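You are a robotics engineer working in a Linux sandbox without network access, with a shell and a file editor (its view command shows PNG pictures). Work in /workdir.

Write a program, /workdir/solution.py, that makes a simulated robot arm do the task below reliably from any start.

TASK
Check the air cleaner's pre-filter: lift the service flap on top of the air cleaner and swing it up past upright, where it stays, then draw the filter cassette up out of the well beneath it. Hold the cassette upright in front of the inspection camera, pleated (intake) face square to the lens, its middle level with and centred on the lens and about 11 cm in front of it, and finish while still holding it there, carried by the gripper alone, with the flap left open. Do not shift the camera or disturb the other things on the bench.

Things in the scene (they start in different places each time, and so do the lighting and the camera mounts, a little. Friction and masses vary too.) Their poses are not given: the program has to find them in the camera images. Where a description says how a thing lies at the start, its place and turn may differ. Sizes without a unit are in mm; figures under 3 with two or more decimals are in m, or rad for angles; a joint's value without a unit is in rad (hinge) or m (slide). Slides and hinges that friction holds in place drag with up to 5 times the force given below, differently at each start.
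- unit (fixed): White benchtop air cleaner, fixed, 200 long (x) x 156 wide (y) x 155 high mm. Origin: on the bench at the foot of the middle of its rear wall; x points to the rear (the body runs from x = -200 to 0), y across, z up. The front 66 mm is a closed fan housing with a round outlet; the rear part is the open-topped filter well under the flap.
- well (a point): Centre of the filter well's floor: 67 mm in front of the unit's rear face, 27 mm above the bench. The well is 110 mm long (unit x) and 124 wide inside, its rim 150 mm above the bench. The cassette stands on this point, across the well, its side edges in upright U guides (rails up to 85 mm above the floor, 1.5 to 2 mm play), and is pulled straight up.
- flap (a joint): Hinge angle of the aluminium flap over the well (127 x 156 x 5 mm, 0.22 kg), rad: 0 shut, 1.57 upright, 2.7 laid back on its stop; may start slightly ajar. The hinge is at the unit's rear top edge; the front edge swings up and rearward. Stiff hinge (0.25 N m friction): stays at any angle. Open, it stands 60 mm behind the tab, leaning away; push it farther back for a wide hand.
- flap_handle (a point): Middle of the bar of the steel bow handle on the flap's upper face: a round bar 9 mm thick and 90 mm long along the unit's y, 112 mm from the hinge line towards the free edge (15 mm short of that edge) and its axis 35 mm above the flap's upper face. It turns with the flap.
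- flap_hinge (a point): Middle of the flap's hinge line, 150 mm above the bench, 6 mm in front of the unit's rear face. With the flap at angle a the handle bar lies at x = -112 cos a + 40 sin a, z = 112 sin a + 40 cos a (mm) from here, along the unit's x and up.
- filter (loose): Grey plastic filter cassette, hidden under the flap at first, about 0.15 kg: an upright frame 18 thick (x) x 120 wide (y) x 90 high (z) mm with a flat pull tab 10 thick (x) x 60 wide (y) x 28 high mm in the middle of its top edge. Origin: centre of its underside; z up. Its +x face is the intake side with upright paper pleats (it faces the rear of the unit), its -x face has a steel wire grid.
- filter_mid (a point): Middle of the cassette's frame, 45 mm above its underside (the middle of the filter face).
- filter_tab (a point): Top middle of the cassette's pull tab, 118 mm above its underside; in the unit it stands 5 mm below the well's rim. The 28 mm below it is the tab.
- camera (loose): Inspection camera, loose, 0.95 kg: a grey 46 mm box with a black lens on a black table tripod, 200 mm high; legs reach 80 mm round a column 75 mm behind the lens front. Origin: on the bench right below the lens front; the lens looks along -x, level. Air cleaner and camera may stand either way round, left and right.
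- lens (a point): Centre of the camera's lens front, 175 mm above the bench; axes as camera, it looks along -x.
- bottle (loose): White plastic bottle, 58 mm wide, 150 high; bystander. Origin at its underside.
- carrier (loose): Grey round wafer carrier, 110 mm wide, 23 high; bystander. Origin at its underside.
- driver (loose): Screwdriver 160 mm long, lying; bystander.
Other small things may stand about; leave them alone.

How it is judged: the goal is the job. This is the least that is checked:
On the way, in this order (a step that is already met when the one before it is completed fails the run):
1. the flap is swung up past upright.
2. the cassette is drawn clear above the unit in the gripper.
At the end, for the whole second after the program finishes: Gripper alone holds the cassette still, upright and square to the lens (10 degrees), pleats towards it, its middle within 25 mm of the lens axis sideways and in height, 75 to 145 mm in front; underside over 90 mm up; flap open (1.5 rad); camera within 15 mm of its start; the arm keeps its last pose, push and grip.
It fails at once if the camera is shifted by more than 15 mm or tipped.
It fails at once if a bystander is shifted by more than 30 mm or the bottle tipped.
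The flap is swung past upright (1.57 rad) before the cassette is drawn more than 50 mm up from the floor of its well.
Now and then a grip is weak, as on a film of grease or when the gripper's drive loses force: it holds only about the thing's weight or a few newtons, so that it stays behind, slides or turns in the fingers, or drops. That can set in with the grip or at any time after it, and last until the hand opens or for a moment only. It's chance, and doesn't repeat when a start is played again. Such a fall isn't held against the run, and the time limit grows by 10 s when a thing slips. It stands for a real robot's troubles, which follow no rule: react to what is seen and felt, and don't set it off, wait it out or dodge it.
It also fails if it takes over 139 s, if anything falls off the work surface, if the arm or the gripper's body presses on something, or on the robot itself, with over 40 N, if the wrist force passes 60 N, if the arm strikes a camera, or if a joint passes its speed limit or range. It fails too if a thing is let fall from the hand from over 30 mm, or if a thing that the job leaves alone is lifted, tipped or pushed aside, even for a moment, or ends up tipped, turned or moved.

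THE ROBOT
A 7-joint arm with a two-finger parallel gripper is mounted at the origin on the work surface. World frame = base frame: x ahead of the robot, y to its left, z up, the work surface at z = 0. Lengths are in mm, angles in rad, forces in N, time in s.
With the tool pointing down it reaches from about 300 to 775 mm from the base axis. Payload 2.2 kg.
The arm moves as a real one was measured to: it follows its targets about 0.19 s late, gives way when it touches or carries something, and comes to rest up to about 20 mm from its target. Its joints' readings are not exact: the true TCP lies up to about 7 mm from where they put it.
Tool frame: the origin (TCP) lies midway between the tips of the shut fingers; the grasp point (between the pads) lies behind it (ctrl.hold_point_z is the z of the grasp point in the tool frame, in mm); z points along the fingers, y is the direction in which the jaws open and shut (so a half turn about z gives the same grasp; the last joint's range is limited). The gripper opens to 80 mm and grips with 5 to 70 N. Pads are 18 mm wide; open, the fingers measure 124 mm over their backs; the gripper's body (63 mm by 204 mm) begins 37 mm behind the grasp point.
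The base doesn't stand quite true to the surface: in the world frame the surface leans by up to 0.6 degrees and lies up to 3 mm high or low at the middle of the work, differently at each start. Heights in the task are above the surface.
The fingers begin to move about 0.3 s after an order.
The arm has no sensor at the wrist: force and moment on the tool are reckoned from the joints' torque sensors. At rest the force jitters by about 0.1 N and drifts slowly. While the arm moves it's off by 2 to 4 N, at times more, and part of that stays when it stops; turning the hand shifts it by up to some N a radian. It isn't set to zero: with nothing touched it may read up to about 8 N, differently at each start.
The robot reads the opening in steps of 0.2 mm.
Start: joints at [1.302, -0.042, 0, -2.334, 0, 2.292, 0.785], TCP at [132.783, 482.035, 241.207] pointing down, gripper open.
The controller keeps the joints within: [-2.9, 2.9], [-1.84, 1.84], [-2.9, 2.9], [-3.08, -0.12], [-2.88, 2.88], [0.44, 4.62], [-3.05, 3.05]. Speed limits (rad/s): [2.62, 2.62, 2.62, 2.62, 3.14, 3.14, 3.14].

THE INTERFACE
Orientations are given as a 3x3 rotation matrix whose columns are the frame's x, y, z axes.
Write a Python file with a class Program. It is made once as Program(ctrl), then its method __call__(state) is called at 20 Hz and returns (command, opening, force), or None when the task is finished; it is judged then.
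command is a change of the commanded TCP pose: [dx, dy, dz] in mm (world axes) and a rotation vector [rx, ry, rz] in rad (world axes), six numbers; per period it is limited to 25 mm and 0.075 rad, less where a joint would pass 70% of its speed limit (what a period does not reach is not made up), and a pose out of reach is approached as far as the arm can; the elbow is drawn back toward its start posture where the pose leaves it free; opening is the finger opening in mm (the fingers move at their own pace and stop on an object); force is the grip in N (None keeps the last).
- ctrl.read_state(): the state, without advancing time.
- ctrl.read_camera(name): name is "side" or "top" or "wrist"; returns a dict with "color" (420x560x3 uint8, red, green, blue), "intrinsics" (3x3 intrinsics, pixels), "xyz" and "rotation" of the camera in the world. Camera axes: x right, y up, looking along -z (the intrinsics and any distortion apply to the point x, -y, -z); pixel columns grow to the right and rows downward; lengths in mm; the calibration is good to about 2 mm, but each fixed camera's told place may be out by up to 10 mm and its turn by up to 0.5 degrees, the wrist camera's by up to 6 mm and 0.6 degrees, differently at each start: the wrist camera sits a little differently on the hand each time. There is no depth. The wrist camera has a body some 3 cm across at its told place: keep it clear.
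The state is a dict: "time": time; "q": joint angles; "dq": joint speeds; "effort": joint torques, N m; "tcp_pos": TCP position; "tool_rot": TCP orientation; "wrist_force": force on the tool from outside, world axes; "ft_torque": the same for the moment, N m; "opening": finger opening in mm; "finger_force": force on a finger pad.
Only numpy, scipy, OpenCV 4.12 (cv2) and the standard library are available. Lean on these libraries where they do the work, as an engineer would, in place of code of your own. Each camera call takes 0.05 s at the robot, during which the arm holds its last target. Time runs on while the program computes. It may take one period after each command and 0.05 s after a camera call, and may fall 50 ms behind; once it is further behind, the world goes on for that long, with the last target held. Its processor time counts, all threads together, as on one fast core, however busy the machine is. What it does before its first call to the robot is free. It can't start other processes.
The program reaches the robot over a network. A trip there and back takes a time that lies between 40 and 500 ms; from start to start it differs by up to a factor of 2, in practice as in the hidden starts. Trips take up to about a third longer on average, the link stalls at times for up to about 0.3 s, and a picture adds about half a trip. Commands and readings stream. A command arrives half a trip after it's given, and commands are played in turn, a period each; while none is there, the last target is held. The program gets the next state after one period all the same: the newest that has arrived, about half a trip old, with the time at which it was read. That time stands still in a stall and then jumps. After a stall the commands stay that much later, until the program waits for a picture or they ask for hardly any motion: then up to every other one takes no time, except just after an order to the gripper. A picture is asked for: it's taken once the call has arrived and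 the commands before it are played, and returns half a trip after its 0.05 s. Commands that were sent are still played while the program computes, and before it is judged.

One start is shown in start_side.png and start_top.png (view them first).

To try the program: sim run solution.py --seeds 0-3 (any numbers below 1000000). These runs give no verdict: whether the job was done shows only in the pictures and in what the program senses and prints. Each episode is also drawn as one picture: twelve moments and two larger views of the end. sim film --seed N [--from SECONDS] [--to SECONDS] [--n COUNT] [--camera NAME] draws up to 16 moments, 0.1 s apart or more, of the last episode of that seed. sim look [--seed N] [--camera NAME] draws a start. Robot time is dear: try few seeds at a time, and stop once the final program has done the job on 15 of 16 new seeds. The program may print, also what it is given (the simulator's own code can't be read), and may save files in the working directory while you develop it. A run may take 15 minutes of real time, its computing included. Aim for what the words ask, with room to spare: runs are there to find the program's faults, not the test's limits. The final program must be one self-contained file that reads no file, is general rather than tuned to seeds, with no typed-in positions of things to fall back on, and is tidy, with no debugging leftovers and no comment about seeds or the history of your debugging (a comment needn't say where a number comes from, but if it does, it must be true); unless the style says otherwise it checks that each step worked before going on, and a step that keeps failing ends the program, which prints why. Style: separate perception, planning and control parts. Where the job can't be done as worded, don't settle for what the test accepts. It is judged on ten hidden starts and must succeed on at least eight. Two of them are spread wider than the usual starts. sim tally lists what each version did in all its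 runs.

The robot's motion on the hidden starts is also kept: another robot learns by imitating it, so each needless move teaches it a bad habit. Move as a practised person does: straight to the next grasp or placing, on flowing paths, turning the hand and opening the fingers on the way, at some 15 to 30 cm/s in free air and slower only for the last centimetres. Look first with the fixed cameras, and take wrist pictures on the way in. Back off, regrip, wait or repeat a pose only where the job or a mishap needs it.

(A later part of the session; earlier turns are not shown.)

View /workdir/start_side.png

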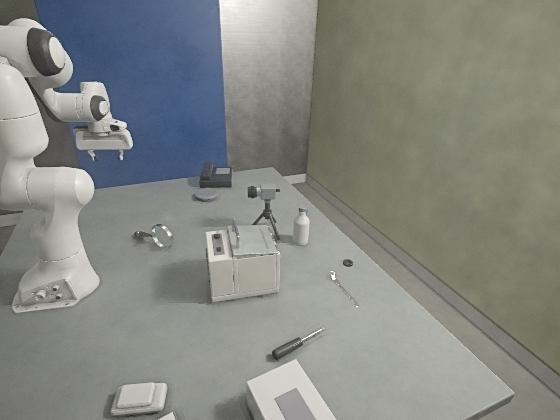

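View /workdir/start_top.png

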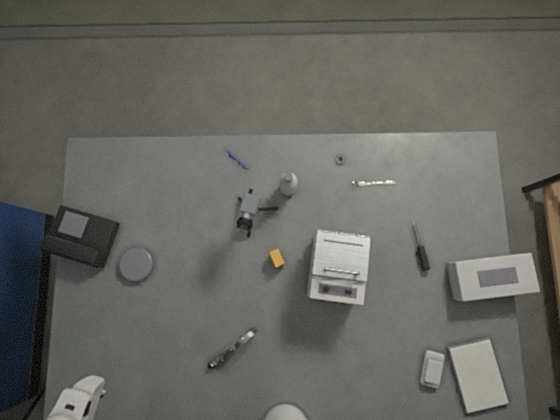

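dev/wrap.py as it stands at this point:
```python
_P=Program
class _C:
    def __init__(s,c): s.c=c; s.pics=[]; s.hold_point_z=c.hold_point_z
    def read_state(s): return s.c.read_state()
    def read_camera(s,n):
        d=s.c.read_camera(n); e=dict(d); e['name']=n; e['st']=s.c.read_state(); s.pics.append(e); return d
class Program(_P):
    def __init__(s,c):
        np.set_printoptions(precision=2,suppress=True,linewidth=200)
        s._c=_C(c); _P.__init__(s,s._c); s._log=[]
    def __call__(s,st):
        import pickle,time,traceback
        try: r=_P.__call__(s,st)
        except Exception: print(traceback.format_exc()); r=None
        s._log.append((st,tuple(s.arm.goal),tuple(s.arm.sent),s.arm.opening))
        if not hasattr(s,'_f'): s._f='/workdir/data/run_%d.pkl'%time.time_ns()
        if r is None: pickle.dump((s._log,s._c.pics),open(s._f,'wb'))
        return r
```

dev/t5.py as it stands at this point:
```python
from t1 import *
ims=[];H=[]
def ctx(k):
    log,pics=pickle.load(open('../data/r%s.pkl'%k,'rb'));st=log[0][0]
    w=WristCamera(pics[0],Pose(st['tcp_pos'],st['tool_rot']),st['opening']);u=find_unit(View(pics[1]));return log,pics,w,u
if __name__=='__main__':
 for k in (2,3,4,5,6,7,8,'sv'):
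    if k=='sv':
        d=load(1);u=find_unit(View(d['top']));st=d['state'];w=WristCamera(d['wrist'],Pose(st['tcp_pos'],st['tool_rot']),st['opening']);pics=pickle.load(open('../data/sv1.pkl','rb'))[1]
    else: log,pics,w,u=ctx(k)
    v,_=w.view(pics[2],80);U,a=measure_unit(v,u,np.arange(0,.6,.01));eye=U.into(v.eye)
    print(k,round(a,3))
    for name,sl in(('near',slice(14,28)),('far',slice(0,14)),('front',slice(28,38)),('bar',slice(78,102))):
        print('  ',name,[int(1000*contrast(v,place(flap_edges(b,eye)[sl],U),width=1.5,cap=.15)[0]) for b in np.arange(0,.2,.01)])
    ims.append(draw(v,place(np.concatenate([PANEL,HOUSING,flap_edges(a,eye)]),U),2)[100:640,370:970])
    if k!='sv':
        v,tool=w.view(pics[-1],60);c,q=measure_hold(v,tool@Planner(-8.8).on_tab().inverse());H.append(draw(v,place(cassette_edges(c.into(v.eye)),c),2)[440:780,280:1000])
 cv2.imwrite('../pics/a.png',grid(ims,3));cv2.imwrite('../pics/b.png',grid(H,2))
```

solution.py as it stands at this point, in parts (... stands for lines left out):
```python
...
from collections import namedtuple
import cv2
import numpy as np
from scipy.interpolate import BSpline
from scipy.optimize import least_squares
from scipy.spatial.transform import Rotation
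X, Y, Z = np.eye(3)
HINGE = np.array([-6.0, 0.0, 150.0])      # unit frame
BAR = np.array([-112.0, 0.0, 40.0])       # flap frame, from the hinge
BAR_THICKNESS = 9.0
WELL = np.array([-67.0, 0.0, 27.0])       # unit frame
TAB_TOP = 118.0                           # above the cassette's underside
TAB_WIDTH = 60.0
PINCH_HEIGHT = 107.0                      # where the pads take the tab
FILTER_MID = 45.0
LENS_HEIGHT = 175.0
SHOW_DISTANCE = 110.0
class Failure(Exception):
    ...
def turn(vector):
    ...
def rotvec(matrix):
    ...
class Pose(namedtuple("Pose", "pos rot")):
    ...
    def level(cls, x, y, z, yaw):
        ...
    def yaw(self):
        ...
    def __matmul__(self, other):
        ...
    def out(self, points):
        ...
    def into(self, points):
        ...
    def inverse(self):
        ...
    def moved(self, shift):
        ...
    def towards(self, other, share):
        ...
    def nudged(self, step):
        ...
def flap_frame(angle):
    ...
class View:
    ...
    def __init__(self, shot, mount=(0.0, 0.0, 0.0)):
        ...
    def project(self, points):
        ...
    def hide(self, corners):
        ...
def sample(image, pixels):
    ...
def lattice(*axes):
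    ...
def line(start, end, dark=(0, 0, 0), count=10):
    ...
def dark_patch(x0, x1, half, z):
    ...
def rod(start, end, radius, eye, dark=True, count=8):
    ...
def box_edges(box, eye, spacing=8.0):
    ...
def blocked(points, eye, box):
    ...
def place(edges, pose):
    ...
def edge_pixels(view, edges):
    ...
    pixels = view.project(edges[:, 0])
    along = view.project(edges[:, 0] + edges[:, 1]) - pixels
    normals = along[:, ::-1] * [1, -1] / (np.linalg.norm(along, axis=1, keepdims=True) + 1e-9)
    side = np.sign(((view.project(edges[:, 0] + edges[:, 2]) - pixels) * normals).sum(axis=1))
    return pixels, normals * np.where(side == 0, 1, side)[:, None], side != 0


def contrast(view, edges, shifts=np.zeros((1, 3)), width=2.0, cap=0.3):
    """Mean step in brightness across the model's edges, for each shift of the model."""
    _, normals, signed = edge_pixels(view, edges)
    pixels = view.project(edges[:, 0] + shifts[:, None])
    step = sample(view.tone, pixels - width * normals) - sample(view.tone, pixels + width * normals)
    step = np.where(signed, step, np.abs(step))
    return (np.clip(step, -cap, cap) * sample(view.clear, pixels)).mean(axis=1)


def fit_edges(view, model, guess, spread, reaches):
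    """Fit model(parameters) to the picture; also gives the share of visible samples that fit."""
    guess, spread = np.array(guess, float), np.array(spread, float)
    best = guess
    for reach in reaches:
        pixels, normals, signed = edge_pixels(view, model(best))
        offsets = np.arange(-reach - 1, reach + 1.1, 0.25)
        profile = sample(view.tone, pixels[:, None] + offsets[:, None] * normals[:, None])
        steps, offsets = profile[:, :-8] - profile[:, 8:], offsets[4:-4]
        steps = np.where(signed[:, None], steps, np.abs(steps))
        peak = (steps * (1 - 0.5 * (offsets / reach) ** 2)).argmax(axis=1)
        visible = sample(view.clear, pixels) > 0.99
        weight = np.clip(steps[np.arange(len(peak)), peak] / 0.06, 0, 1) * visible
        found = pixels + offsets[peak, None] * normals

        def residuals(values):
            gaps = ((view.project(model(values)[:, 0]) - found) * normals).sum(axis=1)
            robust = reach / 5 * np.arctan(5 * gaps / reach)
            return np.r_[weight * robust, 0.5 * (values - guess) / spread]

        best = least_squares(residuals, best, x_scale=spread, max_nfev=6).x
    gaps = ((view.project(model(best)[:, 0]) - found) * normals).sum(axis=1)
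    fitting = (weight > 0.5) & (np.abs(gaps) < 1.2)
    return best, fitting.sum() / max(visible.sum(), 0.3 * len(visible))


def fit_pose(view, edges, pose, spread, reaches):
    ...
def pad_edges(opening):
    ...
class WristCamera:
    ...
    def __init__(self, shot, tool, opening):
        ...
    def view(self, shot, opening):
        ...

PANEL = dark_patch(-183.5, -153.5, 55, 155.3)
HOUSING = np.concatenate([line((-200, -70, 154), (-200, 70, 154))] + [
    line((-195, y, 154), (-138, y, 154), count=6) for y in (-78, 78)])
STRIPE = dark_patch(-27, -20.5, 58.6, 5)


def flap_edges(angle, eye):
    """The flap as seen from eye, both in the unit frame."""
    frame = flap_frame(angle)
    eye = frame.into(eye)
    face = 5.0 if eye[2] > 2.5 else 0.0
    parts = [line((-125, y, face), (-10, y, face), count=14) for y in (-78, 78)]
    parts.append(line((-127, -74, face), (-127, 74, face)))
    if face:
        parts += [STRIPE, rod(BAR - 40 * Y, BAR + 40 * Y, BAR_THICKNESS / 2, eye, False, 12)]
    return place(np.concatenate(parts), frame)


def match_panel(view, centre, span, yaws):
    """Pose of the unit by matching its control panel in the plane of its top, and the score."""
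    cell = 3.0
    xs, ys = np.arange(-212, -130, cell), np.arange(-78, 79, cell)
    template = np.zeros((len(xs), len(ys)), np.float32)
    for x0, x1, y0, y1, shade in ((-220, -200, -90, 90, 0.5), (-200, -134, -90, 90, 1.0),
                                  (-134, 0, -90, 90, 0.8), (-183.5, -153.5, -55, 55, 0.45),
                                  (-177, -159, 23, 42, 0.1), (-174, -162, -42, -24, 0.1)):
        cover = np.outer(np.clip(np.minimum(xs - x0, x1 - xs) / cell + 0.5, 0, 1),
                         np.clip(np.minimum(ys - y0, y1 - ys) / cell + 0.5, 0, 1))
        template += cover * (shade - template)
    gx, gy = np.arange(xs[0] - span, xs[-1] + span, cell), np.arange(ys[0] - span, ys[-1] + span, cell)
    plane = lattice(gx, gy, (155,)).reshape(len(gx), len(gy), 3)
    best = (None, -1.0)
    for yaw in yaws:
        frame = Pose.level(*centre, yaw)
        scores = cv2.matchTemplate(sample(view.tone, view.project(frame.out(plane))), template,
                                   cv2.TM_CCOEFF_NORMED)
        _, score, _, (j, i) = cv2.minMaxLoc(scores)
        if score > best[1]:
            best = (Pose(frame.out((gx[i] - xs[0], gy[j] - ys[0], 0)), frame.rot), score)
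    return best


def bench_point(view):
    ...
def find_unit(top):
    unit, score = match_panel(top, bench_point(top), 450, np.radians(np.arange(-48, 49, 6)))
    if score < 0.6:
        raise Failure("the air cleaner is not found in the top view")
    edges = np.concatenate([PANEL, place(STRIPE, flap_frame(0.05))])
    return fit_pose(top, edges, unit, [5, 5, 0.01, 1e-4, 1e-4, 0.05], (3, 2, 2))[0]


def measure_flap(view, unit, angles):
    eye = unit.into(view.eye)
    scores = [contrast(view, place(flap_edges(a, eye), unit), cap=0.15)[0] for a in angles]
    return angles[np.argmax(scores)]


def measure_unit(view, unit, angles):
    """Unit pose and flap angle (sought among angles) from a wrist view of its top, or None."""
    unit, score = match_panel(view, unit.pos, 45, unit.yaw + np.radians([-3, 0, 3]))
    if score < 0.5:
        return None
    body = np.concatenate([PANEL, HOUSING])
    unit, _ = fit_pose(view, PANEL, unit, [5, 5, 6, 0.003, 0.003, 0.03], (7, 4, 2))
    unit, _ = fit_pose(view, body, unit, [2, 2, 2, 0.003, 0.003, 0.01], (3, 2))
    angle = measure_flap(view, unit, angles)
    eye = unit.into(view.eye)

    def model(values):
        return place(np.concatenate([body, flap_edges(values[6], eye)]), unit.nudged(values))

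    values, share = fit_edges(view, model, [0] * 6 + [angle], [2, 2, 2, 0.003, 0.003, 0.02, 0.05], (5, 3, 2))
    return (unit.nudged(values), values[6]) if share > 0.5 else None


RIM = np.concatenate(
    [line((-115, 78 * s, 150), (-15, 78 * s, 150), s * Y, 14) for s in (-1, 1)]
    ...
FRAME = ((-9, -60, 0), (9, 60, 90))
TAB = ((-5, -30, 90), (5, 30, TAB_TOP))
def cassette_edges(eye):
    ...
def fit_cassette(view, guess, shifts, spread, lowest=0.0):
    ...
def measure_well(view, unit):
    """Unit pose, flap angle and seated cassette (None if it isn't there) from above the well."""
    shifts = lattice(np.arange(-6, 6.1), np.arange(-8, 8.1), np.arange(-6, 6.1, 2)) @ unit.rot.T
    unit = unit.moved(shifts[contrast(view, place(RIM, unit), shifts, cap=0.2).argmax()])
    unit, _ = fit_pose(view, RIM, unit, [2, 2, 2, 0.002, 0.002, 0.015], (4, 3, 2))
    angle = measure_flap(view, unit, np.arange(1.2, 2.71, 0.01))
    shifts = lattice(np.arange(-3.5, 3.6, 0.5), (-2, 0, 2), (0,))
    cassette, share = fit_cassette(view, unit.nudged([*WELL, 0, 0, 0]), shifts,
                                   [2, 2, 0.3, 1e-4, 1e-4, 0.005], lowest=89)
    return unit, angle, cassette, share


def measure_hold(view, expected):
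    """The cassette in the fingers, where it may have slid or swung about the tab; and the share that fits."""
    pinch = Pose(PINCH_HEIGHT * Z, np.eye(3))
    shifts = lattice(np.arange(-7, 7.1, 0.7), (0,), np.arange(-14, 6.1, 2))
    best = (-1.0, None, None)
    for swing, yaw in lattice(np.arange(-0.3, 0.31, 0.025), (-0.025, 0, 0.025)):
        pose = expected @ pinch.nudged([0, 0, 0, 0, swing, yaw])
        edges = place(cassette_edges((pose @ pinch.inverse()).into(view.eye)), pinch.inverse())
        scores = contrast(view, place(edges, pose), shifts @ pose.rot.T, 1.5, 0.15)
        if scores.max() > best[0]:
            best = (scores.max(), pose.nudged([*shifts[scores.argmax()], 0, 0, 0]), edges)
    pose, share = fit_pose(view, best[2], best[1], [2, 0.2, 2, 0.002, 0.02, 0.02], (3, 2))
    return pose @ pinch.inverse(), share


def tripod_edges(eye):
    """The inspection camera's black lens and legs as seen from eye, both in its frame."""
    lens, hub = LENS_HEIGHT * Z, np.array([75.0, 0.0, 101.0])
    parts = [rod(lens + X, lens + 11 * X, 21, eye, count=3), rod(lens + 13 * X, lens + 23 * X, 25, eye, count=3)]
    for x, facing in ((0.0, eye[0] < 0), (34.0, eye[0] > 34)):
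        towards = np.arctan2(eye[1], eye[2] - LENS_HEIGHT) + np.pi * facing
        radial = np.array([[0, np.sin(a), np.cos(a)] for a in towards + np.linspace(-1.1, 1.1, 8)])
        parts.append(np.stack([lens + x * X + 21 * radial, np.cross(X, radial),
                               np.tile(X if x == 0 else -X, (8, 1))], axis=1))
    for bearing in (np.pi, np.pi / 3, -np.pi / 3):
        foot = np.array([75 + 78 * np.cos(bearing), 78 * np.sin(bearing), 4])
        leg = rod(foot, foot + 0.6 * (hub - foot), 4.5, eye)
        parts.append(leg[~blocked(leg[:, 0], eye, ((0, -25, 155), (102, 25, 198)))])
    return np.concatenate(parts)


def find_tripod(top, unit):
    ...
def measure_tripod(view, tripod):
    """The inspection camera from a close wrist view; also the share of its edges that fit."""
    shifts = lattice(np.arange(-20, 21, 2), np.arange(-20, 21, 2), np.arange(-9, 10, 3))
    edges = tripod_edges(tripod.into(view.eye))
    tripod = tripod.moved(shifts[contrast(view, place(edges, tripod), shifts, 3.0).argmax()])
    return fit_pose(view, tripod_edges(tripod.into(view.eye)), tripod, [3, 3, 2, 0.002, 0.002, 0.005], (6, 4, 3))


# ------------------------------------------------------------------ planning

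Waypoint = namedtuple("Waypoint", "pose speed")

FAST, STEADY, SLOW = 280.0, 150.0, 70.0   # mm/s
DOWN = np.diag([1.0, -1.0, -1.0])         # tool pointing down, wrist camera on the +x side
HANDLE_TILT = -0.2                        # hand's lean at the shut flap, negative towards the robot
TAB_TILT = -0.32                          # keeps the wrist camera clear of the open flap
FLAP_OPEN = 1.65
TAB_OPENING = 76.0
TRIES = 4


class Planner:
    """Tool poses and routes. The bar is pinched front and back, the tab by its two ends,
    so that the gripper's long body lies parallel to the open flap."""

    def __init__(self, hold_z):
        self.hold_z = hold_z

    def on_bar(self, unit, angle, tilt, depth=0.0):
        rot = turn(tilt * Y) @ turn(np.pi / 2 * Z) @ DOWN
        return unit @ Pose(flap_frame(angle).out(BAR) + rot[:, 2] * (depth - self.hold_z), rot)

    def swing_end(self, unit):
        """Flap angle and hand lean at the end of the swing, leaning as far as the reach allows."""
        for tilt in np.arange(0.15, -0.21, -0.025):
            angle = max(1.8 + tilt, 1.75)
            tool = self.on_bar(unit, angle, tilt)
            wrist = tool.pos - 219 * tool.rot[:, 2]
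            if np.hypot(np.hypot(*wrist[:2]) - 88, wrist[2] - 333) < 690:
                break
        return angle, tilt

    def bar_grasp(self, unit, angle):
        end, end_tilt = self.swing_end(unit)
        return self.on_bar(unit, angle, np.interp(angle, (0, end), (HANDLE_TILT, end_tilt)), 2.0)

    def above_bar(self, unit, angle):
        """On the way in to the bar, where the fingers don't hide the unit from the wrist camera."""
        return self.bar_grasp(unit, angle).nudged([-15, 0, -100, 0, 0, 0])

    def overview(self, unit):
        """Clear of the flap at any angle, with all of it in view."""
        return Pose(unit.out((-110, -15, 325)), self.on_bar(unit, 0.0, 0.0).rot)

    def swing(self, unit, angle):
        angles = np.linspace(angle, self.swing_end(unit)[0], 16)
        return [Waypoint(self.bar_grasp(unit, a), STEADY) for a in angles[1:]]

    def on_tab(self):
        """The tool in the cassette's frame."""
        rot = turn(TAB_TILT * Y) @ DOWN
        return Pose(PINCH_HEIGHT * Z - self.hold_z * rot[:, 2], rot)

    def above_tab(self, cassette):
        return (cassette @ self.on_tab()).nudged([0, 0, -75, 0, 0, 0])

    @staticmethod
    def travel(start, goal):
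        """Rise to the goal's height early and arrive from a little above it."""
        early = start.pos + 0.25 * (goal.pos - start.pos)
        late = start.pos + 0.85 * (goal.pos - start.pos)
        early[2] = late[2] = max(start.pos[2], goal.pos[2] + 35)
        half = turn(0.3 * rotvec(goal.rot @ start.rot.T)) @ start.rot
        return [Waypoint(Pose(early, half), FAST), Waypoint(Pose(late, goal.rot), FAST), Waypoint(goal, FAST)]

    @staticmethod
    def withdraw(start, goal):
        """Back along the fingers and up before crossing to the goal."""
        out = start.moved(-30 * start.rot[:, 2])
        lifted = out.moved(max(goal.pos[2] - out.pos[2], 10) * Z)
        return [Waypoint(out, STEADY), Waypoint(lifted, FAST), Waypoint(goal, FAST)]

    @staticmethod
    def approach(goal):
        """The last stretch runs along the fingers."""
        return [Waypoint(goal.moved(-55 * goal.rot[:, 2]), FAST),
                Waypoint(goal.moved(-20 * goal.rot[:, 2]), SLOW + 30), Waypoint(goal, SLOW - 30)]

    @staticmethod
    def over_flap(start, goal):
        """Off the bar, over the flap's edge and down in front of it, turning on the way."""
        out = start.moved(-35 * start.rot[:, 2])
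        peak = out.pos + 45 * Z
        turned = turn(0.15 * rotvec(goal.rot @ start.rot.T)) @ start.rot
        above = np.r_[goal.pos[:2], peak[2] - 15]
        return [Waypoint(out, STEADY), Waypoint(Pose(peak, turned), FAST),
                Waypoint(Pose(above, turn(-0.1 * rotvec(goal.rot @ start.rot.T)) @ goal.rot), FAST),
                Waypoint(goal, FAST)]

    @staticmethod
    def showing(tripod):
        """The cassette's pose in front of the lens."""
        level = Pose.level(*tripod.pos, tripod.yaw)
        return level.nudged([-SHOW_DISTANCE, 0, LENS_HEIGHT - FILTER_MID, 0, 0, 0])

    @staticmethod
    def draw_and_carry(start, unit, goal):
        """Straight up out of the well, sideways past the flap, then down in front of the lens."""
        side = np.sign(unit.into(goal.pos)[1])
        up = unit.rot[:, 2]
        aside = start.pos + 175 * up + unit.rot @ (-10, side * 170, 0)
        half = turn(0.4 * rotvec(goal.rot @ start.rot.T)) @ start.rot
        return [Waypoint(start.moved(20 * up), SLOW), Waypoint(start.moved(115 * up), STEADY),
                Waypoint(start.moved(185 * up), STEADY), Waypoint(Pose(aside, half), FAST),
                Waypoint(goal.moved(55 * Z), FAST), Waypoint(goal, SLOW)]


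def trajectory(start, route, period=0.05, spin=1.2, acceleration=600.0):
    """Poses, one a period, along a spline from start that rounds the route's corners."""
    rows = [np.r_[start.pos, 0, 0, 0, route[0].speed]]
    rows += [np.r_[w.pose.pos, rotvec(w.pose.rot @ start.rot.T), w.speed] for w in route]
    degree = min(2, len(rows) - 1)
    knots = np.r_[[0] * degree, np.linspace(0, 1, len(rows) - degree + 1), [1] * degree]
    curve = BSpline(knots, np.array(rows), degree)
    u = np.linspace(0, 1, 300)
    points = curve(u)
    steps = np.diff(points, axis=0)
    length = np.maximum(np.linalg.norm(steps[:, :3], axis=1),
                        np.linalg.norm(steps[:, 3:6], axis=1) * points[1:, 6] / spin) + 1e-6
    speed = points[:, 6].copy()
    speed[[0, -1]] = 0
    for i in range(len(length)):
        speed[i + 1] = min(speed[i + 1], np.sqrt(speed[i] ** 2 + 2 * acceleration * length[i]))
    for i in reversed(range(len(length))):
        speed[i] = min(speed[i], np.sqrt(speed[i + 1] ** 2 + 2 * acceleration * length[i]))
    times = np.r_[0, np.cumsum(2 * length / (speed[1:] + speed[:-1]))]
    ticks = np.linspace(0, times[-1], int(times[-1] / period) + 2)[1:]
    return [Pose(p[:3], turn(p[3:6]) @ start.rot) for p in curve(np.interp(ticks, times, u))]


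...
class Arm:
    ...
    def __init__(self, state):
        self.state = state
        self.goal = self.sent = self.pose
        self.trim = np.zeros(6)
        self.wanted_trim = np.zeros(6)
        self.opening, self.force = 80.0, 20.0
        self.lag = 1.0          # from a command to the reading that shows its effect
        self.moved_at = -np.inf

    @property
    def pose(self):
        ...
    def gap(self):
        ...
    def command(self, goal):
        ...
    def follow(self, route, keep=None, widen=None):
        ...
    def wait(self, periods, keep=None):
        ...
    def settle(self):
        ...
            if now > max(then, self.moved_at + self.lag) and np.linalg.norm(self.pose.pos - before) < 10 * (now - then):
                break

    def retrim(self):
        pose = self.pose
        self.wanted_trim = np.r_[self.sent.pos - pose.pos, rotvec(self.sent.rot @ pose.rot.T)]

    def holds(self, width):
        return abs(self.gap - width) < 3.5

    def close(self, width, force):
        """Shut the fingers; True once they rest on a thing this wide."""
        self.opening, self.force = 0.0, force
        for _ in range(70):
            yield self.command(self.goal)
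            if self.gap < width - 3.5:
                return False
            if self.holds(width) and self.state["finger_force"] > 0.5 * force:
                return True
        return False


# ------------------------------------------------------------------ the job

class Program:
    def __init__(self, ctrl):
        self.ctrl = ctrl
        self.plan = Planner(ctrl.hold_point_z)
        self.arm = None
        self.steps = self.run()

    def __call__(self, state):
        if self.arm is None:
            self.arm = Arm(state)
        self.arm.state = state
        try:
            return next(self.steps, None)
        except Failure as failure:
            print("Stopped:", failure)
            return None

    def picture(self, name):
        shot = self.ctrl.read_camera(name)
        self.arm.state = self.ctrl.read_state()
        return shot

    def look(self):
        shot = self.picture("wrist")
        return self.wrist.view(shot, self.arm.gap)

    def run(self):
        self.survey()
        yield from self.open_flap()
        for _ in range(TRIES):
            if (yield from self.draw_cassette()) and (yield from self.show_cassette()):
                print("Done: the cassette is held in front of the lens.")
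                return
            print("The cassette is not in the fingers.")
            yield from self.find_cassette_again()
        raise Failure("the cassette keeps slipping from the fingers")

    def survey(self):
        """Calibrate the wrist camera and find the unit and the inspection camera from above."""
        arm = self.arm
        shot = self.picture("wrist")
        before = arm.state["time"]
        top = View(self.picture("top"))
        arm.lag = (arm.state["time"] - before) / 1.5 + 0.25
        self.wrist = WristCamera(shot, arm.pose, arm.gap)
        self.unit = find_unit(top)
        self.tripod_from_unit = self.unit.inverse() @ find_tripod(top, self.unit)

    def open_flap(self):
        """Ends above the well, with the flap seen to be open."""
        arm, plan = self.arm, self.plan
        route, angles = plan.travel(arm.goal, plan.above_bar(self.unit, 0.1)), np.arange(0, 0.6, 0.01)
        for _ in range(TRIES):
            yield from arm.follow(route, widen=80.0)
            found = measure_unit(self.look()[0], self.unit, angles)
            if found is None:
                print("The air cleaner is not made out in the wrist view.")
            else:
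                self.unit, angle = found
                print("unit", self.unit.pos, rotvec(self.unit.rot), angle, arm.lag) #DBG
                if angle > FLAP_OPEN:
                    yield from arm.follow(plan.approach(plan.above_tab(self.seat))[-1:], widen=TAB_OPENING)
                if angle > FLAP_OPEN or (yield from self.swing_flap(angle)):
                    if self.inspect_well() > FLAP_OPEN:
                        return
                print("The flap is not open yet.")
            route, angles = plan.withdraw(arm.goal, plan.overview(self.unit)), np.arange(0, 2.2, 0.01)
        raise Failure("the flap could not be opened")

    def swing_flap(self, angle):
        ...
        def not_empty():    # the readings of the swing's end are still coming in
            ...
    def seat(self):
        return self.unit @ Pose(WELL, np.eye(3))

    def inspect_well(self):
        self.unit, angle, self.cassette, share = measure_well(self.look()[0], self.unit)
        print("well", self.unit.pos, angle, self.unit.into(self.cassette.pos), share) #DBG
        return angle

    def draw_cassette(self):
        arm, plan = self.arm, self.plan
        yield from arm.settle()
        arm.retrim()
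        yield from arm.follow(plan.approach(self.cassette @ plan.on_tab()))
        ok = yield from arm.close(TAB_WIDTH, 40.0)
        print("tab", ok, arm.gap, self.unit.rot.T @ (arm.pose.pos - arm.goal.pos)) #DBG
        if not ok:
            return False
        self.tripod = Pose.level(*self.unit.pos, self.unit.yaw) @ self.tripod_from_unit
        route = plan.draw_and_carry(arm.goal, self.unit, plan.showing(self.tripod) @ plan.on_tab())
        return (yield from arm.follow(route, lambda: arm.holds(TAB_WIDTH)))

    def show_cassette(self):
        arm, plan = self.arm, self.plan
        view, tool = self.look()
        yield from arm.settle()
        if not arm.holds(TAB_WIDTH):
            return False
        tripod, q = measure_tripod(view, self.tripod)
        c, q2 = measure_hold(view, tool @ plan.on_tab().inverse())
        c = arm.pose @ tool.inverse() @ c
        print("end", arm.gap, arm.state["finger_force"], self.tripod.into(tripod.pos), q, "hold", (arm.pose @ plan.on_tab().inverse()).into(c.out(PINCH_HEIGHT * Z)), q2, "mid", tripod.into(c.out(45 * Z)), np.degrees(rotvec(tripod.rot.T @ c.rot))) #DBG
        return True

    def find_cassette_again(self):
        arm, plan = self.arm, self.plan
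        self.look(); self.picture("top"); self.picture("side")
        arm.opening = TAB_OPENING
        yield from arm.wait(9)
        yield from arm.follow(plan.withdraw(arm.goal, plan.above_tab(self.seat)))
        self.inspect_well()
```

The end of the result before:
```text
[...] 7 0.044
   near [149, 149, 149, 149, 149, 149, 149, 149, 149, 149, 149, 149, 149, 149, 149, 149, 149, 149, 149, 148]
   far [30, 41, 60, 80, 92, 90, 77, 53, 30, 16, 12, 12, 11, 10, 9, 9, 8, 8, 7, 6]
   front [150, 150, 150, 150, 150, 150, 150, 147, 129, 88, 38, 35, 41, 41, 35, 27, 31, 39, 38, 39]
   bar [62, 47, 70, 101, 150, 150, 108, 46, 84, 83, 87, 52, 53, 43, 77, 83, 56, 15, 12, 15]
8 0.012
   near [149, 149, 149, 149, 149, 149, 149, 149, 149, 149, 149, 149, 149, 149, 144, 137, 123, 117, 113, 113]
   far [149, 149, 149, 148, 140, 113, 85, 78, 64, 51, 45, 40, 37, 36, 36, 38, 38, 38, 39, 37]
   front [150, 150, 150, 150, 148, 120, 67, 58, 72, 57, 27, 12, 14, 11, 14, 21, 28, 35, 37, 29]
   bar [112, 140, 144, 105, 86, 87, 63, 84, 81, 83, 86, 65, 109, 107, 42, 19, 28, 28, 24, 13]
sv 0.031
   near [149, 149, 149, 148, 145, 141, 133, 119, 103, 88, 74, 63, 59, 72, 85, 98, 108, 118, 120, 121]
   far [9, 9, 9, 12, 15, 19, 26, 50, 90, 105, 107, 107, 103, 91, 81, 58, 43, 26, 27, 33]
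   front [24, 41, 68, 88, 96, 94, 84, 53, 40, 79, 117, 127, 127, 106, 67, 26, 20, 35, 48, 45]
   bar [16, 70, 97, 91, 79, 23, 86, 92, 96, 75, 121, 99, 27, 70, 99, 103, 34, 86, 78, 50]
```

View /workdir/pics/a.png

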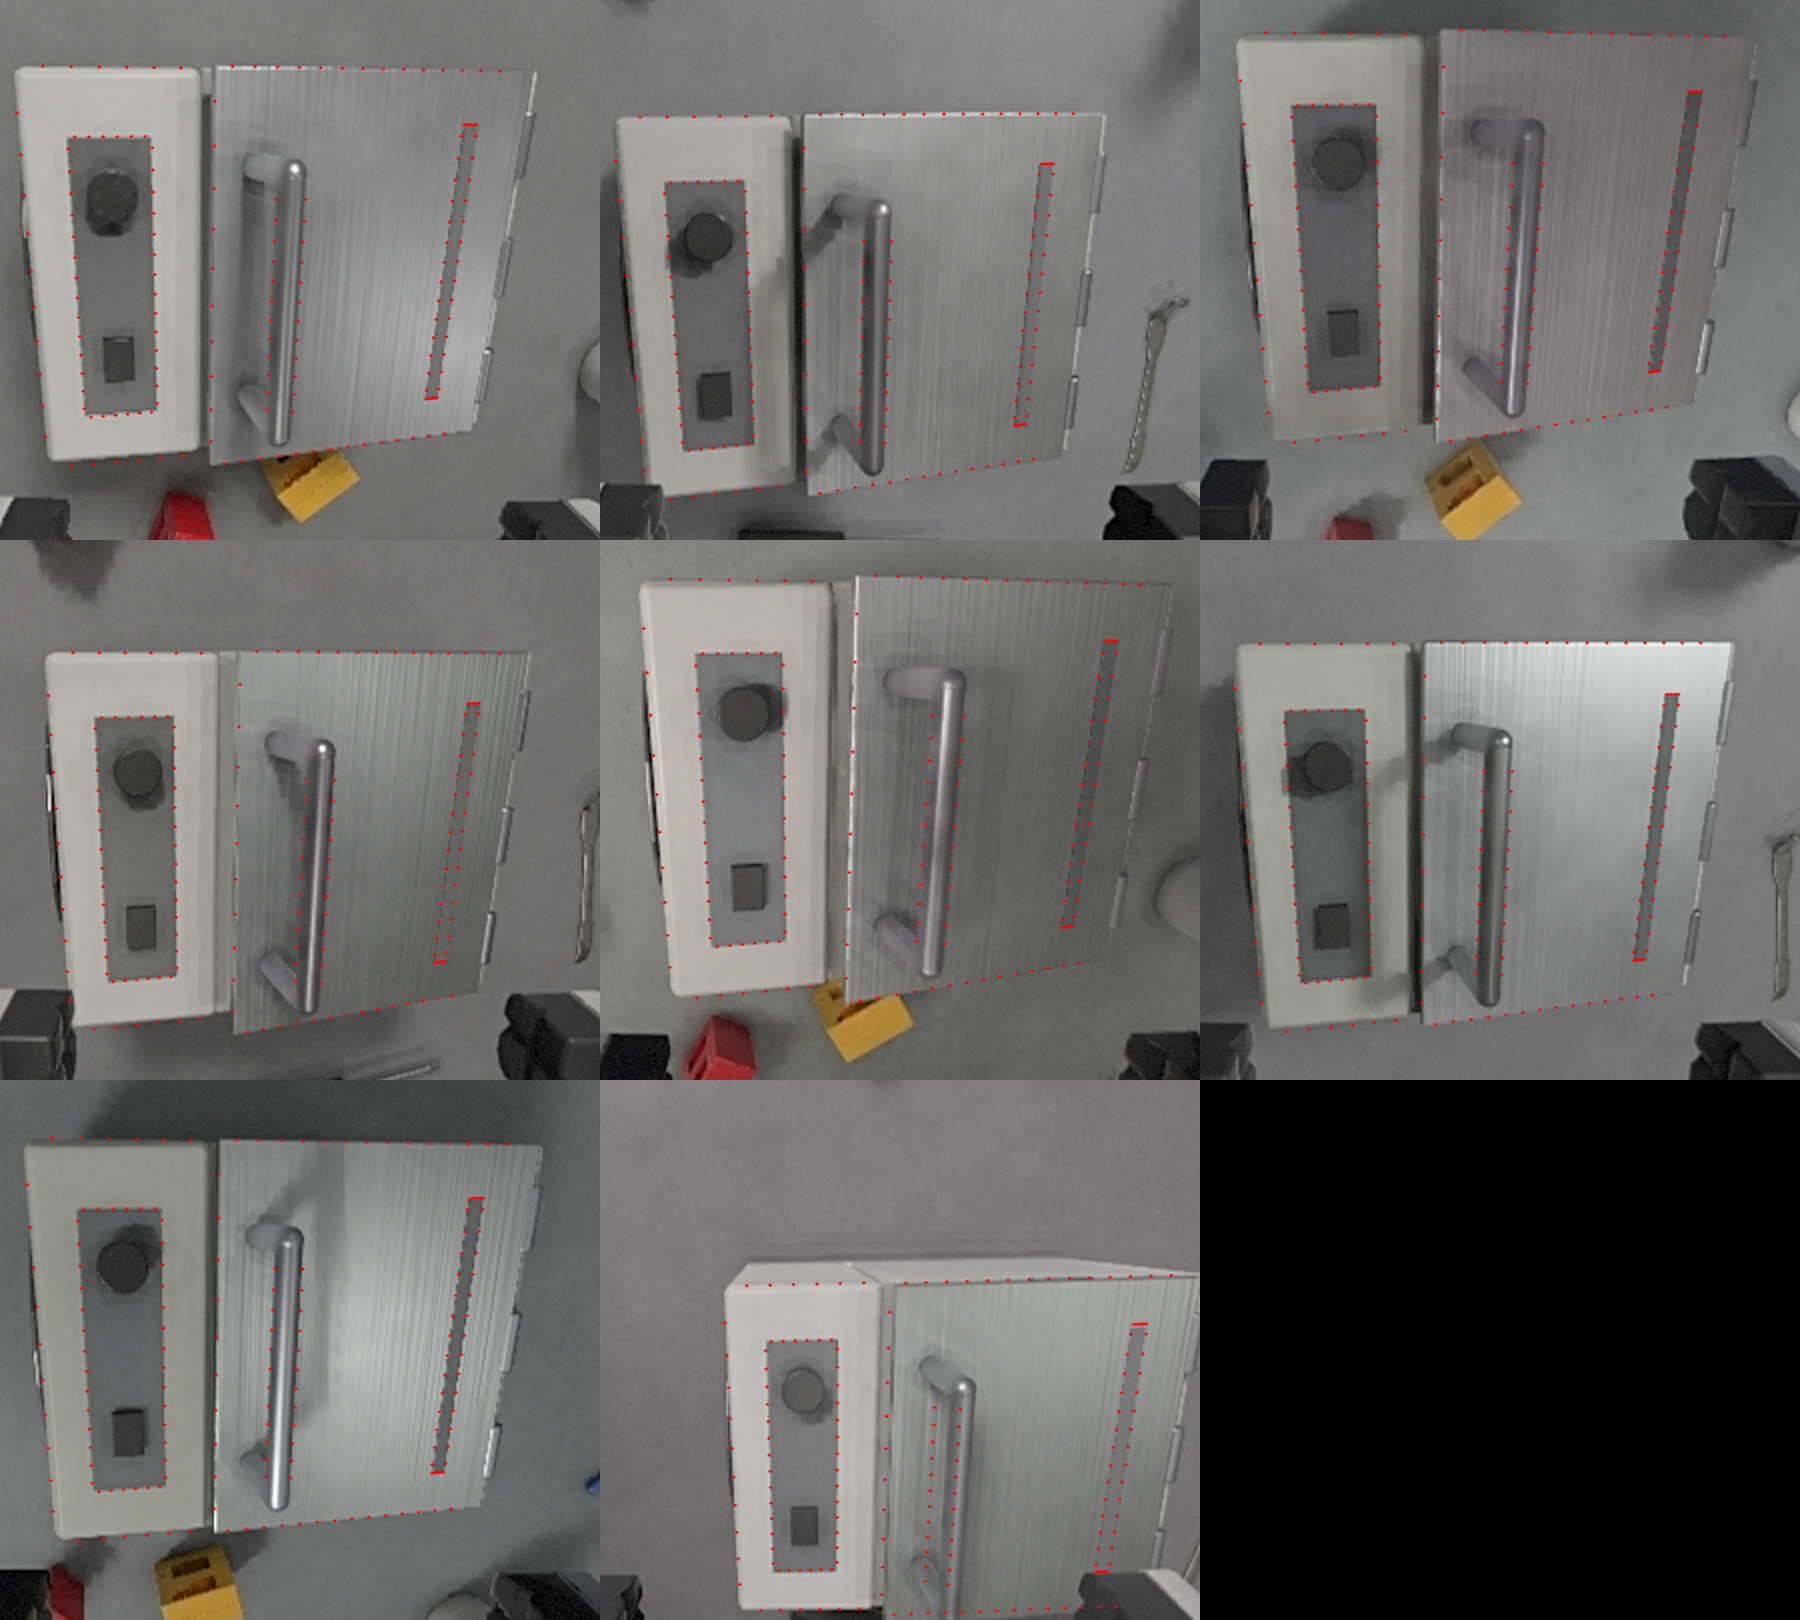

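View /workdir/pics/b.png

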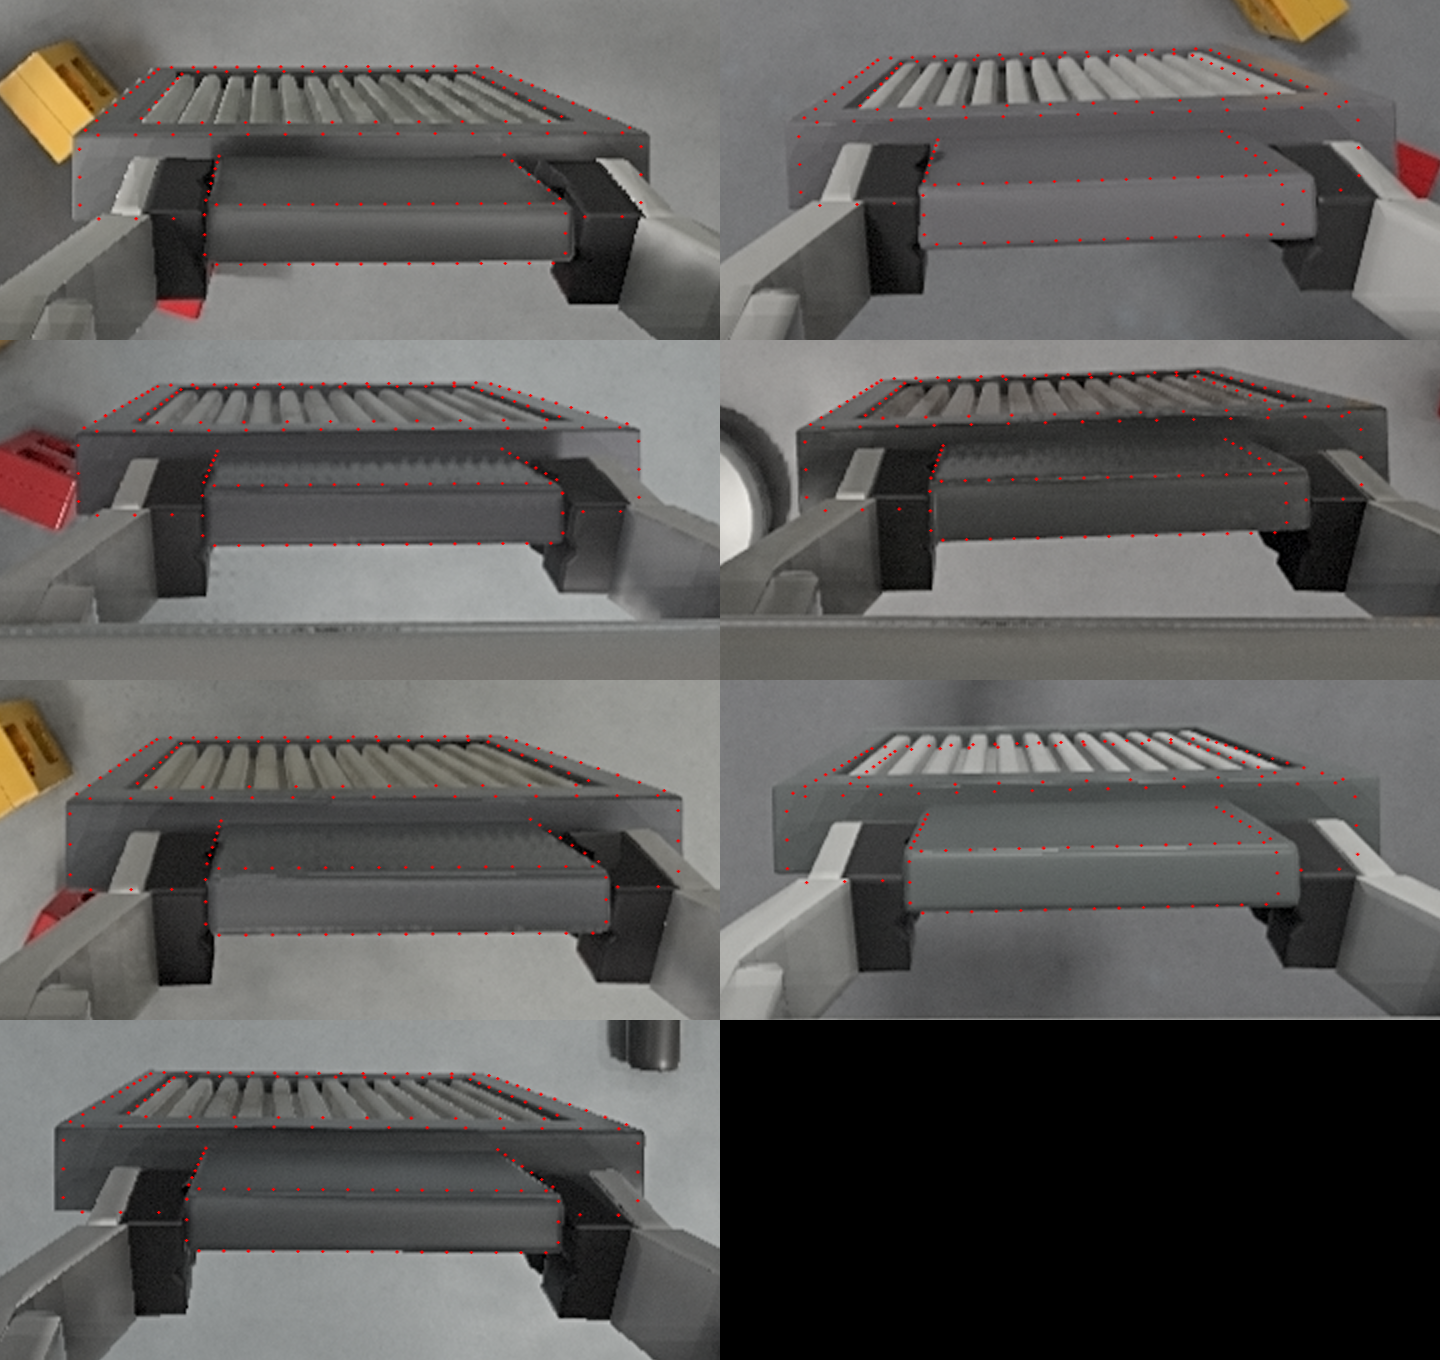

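```bash
cd /workdir; python3 - <<'E'
s=open('solution.py').read()
def rep(a,b):
    global s
    assert a in s,a
    s=s.replace(a,b)
def between(a,b,new):
    global s
    i=s.index(a);j=s.index(b,i) if b else len(s);s=s[:i]+new+s[j:]
between('def contrast(','def fit_edges','''def contrast(view, edges, shifts=np.zeros((1, 3)), width=2.0, cap=0.3, weights=1.0):
    """Mean step in brightness across the model's edges, for each shift of the model."""
    _, normals, signed = edge_pixels(view, edges)
    pixels = view.project(edges[:, 0] + shifts[:, None])
    step = sample(view.tone, pixels - width * normals) - sample(view.tone, pixels + width * normals)
    step = np.where(signed, step, np.abs(step))
    return (np.clip(step, -cap, cap) * sample(view.clear, pixels) * weights).mean(axis=1)


''')
between('def measure_flap','def measure_unit','''def measure_flap(view, unit, angles):
    """The best of the angles; edges count by how far they move in the picture as the flap turns."""
    eye, scores = unit.into(view.eye), []
    for angle in angles:
        edges, frame = flap_edges(angle, eye), unit @ flap_frame(angle)
        pixels, normals, _ = edge_pixels(view, place(edges, frame))
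        moved = view.project(frame.nudged([0, 0, 0, 0, 0.05, 0]).out(edges[:, 0])) - pixels
        weights = np.minimum(np.abs((moved * normals).sum(axis=1)), 3.0)
        scores.append(contrast(view, place(edges, frame), width=1.5, cap=0.12, weights=weights / weights.mean())[0])
    return angles[np.argmax(scores)]


''')
between('def flap_edges','def match_panel','''def flap_edges(angle, eye):
    """The flap in its own frame, as seen from eye (in the unit frame)."""
    eye = flap_frame(angle).into(eye)
    face = 5.0 if eye[2] > 2.5 else 0.0
    parts = [line((-125, y, face), (-10, y, face), count=30) for y in (-78, 78)]
    parts.append(line((-127, -74, face), (-127, 74, face), count=14))
    if face:
        parts += [STRIPE, rod(BAR - 40 * Y, BAR + 40 * Y, BAR_THICKNESS / 2, eye, False, 10)]
    return np.concatenate(parts)


''')
rep('''        return place(np.concatenate([body, flap_edges(values[6], eye)]), unit.nudged(values))

    values, share = fit_edges(view, model, [0] * 6 + [angle], [2, 2, 2, 0.003, 0.003, 0.02, 0.05], (5, 3, 2))''','''        return place(np.concatenate([body, place(flap, flap_frame(values[6]))]), unit.nudged(values))

    values, share = fit_edges(view, model, [0] * 6 + [angle], [2, 2, 2, 0.003, 0.003, 0.02, 0.02], (3, 2))''')
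rep('''    angle = measure_flap(view, unit, angles)
    eye = unit.into(view.eye)
''','''    angle = measure_flap(view, unit, angles)
    flap = flap_edges(angle, unit.into(view.eye))
''')
rep("np.arange(1.2, 2.71, 0.01)","np.arange(1.2, 2.71, 0.015)")
between('def measure_hold','def tripod_edges','''def measure_hold(view, expected):
    """The cassette in the fingers, where it may have slid or swung about the tab; and the share that fits."""
    pinch = Pose(PINCH_HEIGHT * Z, np.eye(3))
    edges = place(cassette_edges(expected.into(view.eye)), pinch.inverse())
    across, slides = np.arange(-8, 8.1), np.array([3, 0, -4, -8, -12])
    poses = [expected @ pinch.nudged([0, 0, 0, 0, swing, yaw])
             for swing, yaw in lattice(np.arange(-0.24, 0.25, 0.03), (-0.025, 0, 0.025))]
    shifts = lattice(across, (0,), slides) @ expected.rot.T
    scores = np.array([contrast(view, place(edges, pose), shifts, 1.5, 0.15) for pose in poses])
    fits = []
    for k, slide in enumerate(slides):
        i, j = np.unravel_index(scores[:, k::len(slides)].argmax(), (len(poses), len(across)))
        start = poses[i].moved(shifts[j * len(slides) + k])
        pose, share = fit_pose(view, edges, start, [2, 0.5, 2, 0.015, 0.02, 0.02], (4, 2))
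        fits.append((share - 0.01 * abs(slide), pose, share))
    _, pose, share = max(fits, key=lambda fit: fit[0])
    return pose @ pinch.inverse(), share


''')
between('    @staticmethod\n    def travel','def trajectory','''    @staticmethod
    def travel(start, goal):
        """Rise early, cross, and arrive along the fingers."""
        late = goal.moved(-45 * goal.rot[:, 2])
        early = start.towards(late, 0.3)
        early.pos[2] = max(start.pos[2], late.pos[2])
        return [Waypoint(early, FAST), Waypoint(late, FAST), Waypoint(goal, FAST)]

    @staticmethod
    def withdraw(start, goal):
        """Back along the fingers and up before crossing to the goal."""
        out = start.moved(-40 * start.rot[:, 2])
        lifted = out.moved(max(goal.pos[2] - out.pos[2], 25) * Z)
        return [Waypoint(out, STEADY), Waypoint(lifted, FAST), Waypoint(goal, FAST)]

    @staticmethod
    def approach(goal):
        """The last stretch runs along the fingers."""
        return [Waypoint(goal.moved(-55 * goal.rot[:, 2]), FAST),
                Waypoint(goal.moved(-20 * goal.rot[:, 2]), SLOW + 30), Waypoint(goal, SLOW - 30)]

    @staticmethod
    def over_flap(start, goal):
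        """Off the bar, over the flap's edge and down in front of it, turning on the way."""
        out = start.moved(-35 * start.rot[:, 2])
        peak = Pose(out.pos + 45 * Z, start.towards(goal, 0.12).rot)
        above = Pose(goal.pos - 95 * goal.rot[:, 2], start.towards(goal, 0.9).rot)
        return [Waypoint(out, STEADY), Waypoint(peak, FAST), Waypoint(above, FAST),
                Waypoint(goal.moved(-30 * goal.rot[:, 2]), FAST), Waypoint(goal, FAST)]

    @staticmethod
    def showing(tripod):
        """The cassette's pose in front of the lens."""
        level = Pose.level(*tripod.pos, tripod.yaw)
        return level.nudged([-SHOW_DISTANCE, 0, LENS_HEIGHT - FILTER_MID, 0, 0, 0])

    @staticmethod
    def draw_and_carry(start, unit, goal):
        """Straight up out of the well, sideways past the flap, and over to the goal."""
        side = np.sign(unit.into(goal.pos)[1])
        up = unit.rot[:, 2]
        aside = Pose(start.pos + 185 * up + unit.rot @ (-15, side * 160, 0), start.towards(goal, 0.45).rot)
        return [Waypoint(start.moved(20 * up), SLOW), Waypoint(start.moved(115 * up), STEADY),
                Waypoint(start.moved(190 * up), STEADY), Waypoint(aside, FAST),
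                Waypoint(goal.moved(-30 * goal.rot[:, 2]), FAST), Waypoint(goal, FAST)]


''')
between('    def holds(','# ------------------------------------------------------------------ the job','''    def holds(self, width):
        return abs(self.gap - width) < 3.5

    def holds_firmly(self, width):
        return self.holds(width) and self.state["finger_force"] > 0.5 * self.force

    def unstrained(self):
        return np.linalg.norm(self.state["wrist_force"] - self.rest_force) < 35

    def close(self, width, force):
        """Shut the fingers; True once they rest firmly on a thing this wide."""
        self.opening, self.force = 0.0, force
        touching = 0
        for _ in range(70):
            yield self.command(self.goal)
            touching += self.holds(width)
            if self.gap < width - 3.5 or touching > 14 or not self.unstrained():
                break
            if self.holds_firmly(width):
                return True
        return False

    def release(self, opening):
        """Open the fingers and wait until they are seen open."""
        self.opening = opening
        for _ in range(50):
            yield self.command(self.goal)
            if abs(self.gap - opening) < 3:
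                return
        raise Failure("the fingers do not open")


''')
rep("        self.moved_at = -np.inf\n","        self.moved_at = -np.inf\n        self.rest_force = np.array(state[\"wrist_force\"])\n")
rep("yield from arm.follow(route, widen=80.0)","yield from arm.follow(route)")
between('    def run(self)','    def survey','''    def run(self):
        self.survey()
        yield from self.open_flap()
        for _ in range(TRIES):
            if (yield from self.draw_cassette()) and (yield from self.show_cassette()):
                print("Done: the cassette is held in front of the lens.")
                return
            print("The cassette is not in the fingers.")
            yield from self.find_cassette_again()
        raise Failure("the cassette keeps slipping from the fingers")

''')
rep('''        self.tripod_from_unit = self.unit.inverse() @ find_tripod(top, self.unit)
''','''        self.tripod = find_tripod(top, self.unit)
        self.unit_from_top = self.unit
''')
between('    def draw_cassette',None,'''    def draw_cassette(self):
        """Grip the tab and carry the cassette to a little above its place at the lens."""
        arm, plan = self.arm, self.plan
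        grasp = self.cassette @ plan.on_tab()
        top_error = (self.unit.pos - self.unit_from_top.pos) * (1, 1, 0)
        goal = (plan.showing(self.tripod.moved(top_error)) @ plan.on_tab()).nudged([0, 0, -50, 0, 0, 0])
        yield from arm.settle()
        arm.retrim()
        yield from arm.follow(plan.approach(grasp))

        def lift():
            return arm.goal.pos[2] - grasp.pos[2]

        def carrying():     # a weak grip can be renewed only while the guides hold the cassette
            return arm.unstrained() and (arm.holds_firmly(TAB_WIDTH) if lift() < 60 else arm.holds(TAB_WIDTH))

        for _ in range(TRIES):
            ok = yield from arm.close(TAB_WIDTH, 45.0)
            print("tab", ok, arm.gap, self.unit.rot.T @ (arm.pose.pos - arm.goal.pos)) #DBG
            if ok and (yield from arm.follow(plan.draw_and_carry(grasp, self.unit, goal), carrying)):
                return True
            if not arm.holds(TAB_WIDTH) or lift() > 85:
                return False
            print("The grip on the tab is weak: taking it again.")
            if lift() > 20:
                yield from arm.follow([Waypoint(grasp.moved(20 * Z), STEADY)])
            yield from arm.release(TAB_OPENING)
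            yield from arm.follow([Waypoint(grasp, SLOW)])
        raise Failure("the grip on the tab stays weak")

    def show_cassette(self):
        arm, plan = self.arm, self.plan
        view, tool = self.look()
        yield from arm.settle()
        if not arm.holds(TAB_WIDTH):
            return False
        arm.retrim()
        top_error = (self.unit.pos - self.unit_from_top.pos) * (1, 1, 0)
        tripod, q = measure_tripod(view, self.tripod.moved(top_error))
        c, q2 = measure_hold(view, tool @ plan.on_tab().inverse())
        grip = c.inverse() @ tool
        print("lens", top_error, tripod.pos - self.tripod.pos, q, "hold", (tool @ plan.on_tab().inverse()).into(c.out(PINCH_HEIGHT * Z)), np.degrees(rotvec(grip.rot @ plan.on_tab().rot.T)), q2) #DBG
        yield from arm.follow([Waypoint(plan.showing(tripod) @ grip, STEADY)])
        yield from arm.settle()
        c = arm.pose @ grip.inverse()
        print("end", arm.gap, arm.state["finger_force"], "mid", tripod.into(c.out(45 * Z)), np.degrees(rotvec(tripod.rot.T @ c.rot))) #DBG
        return arm.holds(TAB_WIDTH)

    def find_cassette_again(self):
        arm, plan = self.arm, self.plan
        self.look(); self.picture("top"); self.picture("side")
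        yield from arm.release(TAB_OPENING)
        yield from arm.follow(plan.withdraw(arm.goal, plan.above_tab(self.seat)))
        self.inspect_well()
''')
open('solution.py','w').write(s)
E
cat >> dev/wrap.py <<'E'
        if r is None:
            prev=None
            for st,g,_,o in s._log:
                k='-' if o>0 else 'firm' if st['finger_force']>20 else 'weak' if st['finger_force']>.3 else 'none'
                if k!=prev and 'weak' in (k,prev) and prev!='none' : print('   grip %.2f %s gap %.1f f %.1f z %.0f'%(st['time'],k,st['opening'],st['finger_force'],st['tcp_pos'][2]))
                prev=k
        return r
E
python3 - <<'E'
s=open('/workdir/dev/wrap.py').read().replace("        return r\n        if r is None:\n            prev","        if r is None:\n            prev");open('/workdir/dev/wrap.py','w').write(s)
E
cd dev; cat > t6.py <<'E'
from t5 import *
for k in (0,2,3,4,5,6,7,8,'sv'):
    if k=='sv':
        d=load(1);u=find_unit(View(d['top']));st=d['state'];w=WristCamera(d['wrist'],Pose(st['tcp_pos'],st['tool_rot']),st['opening']);pics=pickle.load(open('../data/sv1.pkl','rb'))[1]
    else: log,pics,w,u=ctx(k)
    v,_=w.view(pics[2],80);t=time.process_time();U,a=measure_unit(v,u,np.arange(0,.6,.01));print(k,round(a,3),U.pos,time.process_time()-t)
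    if k!='sv':
        print('  ',measure_well(w.view(pics[3],76)[0],U)[1])
        v,tool=w.view(pics[-1],60);e=tool@Planner(-8.8).on_tab().inverse();t=time.process_time();c,q=measure_hold(v,e);print('  ',e.into(c.out(107*Z)),np.degrees(rotvec(e.rot.T@c.rot)),q,time.process_time()-t)
E
python3 t6.py
```

```text
0 0.002 [624.59 180.59   6.99] 0.24428468400000014
   1.8899999999999955
   [ -3.83   0.15 104.56] [ 0.31 -0.12  0.31] 0.7747747747747747 0.33952988100000026
2 0.068 [605.07 181.14   5.  ] 0.2441100159999996
   1.8749999999999956
   [  0.36   0.61 102.33] [0.37 0.51 0.46] 0.8319327731092437 0.3336290859999993
3 0.066 [ 588.87 -214.25   -2.  ] 0.24296883199999986
   1.9349999999999952
   [  2.42  -0.4  104.7 ] [-0.28  0.94  1.74] 0.7899159663865546 0.33820355499999977
4 0.088 [644.93 200.05   7.57] 0.2442239199999996
   1.8749999999999956
   [  2.23  -0.25 102.52] [0.25 0.16 0.33] 0.9333333333333333 0.3315229730000002
5 0.114 [ 588.92 -219.61    0.55] 0.2397977520000012
   1.9049999999999954
   [  3.94  -0.4  105.95] [-0.19  0.7   1.24] 0.8362068965517241 0.33189022300000026
6 0.113 [620.93 184.87   7.09] 0.23978614500000006
   1.9799999999999949
   [  2.59  -0.07 105.56] [0.67 0.12 0.53] 0.7777777777777778 0.3313120939999994
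7 0.045 [ 603.66 -179.63    3.  ] 0.23915794500000054
   1.8899999999999955
   [  4.38   0.02 105.66] [-0.11  1.18  0.49] 0.75 0.3345524229999999
8 0.012 [610.14 236.76   4.65] 0.2419343439999988
   1.8899999999999955
   [  8.3   -0.04 107.01] [-0.71 12.22 -0.17] 0.8527131782945736 0.31824818399999977
sv 0.106 [ 604.64 -216.99    3.33] 0.15123019900000045
```

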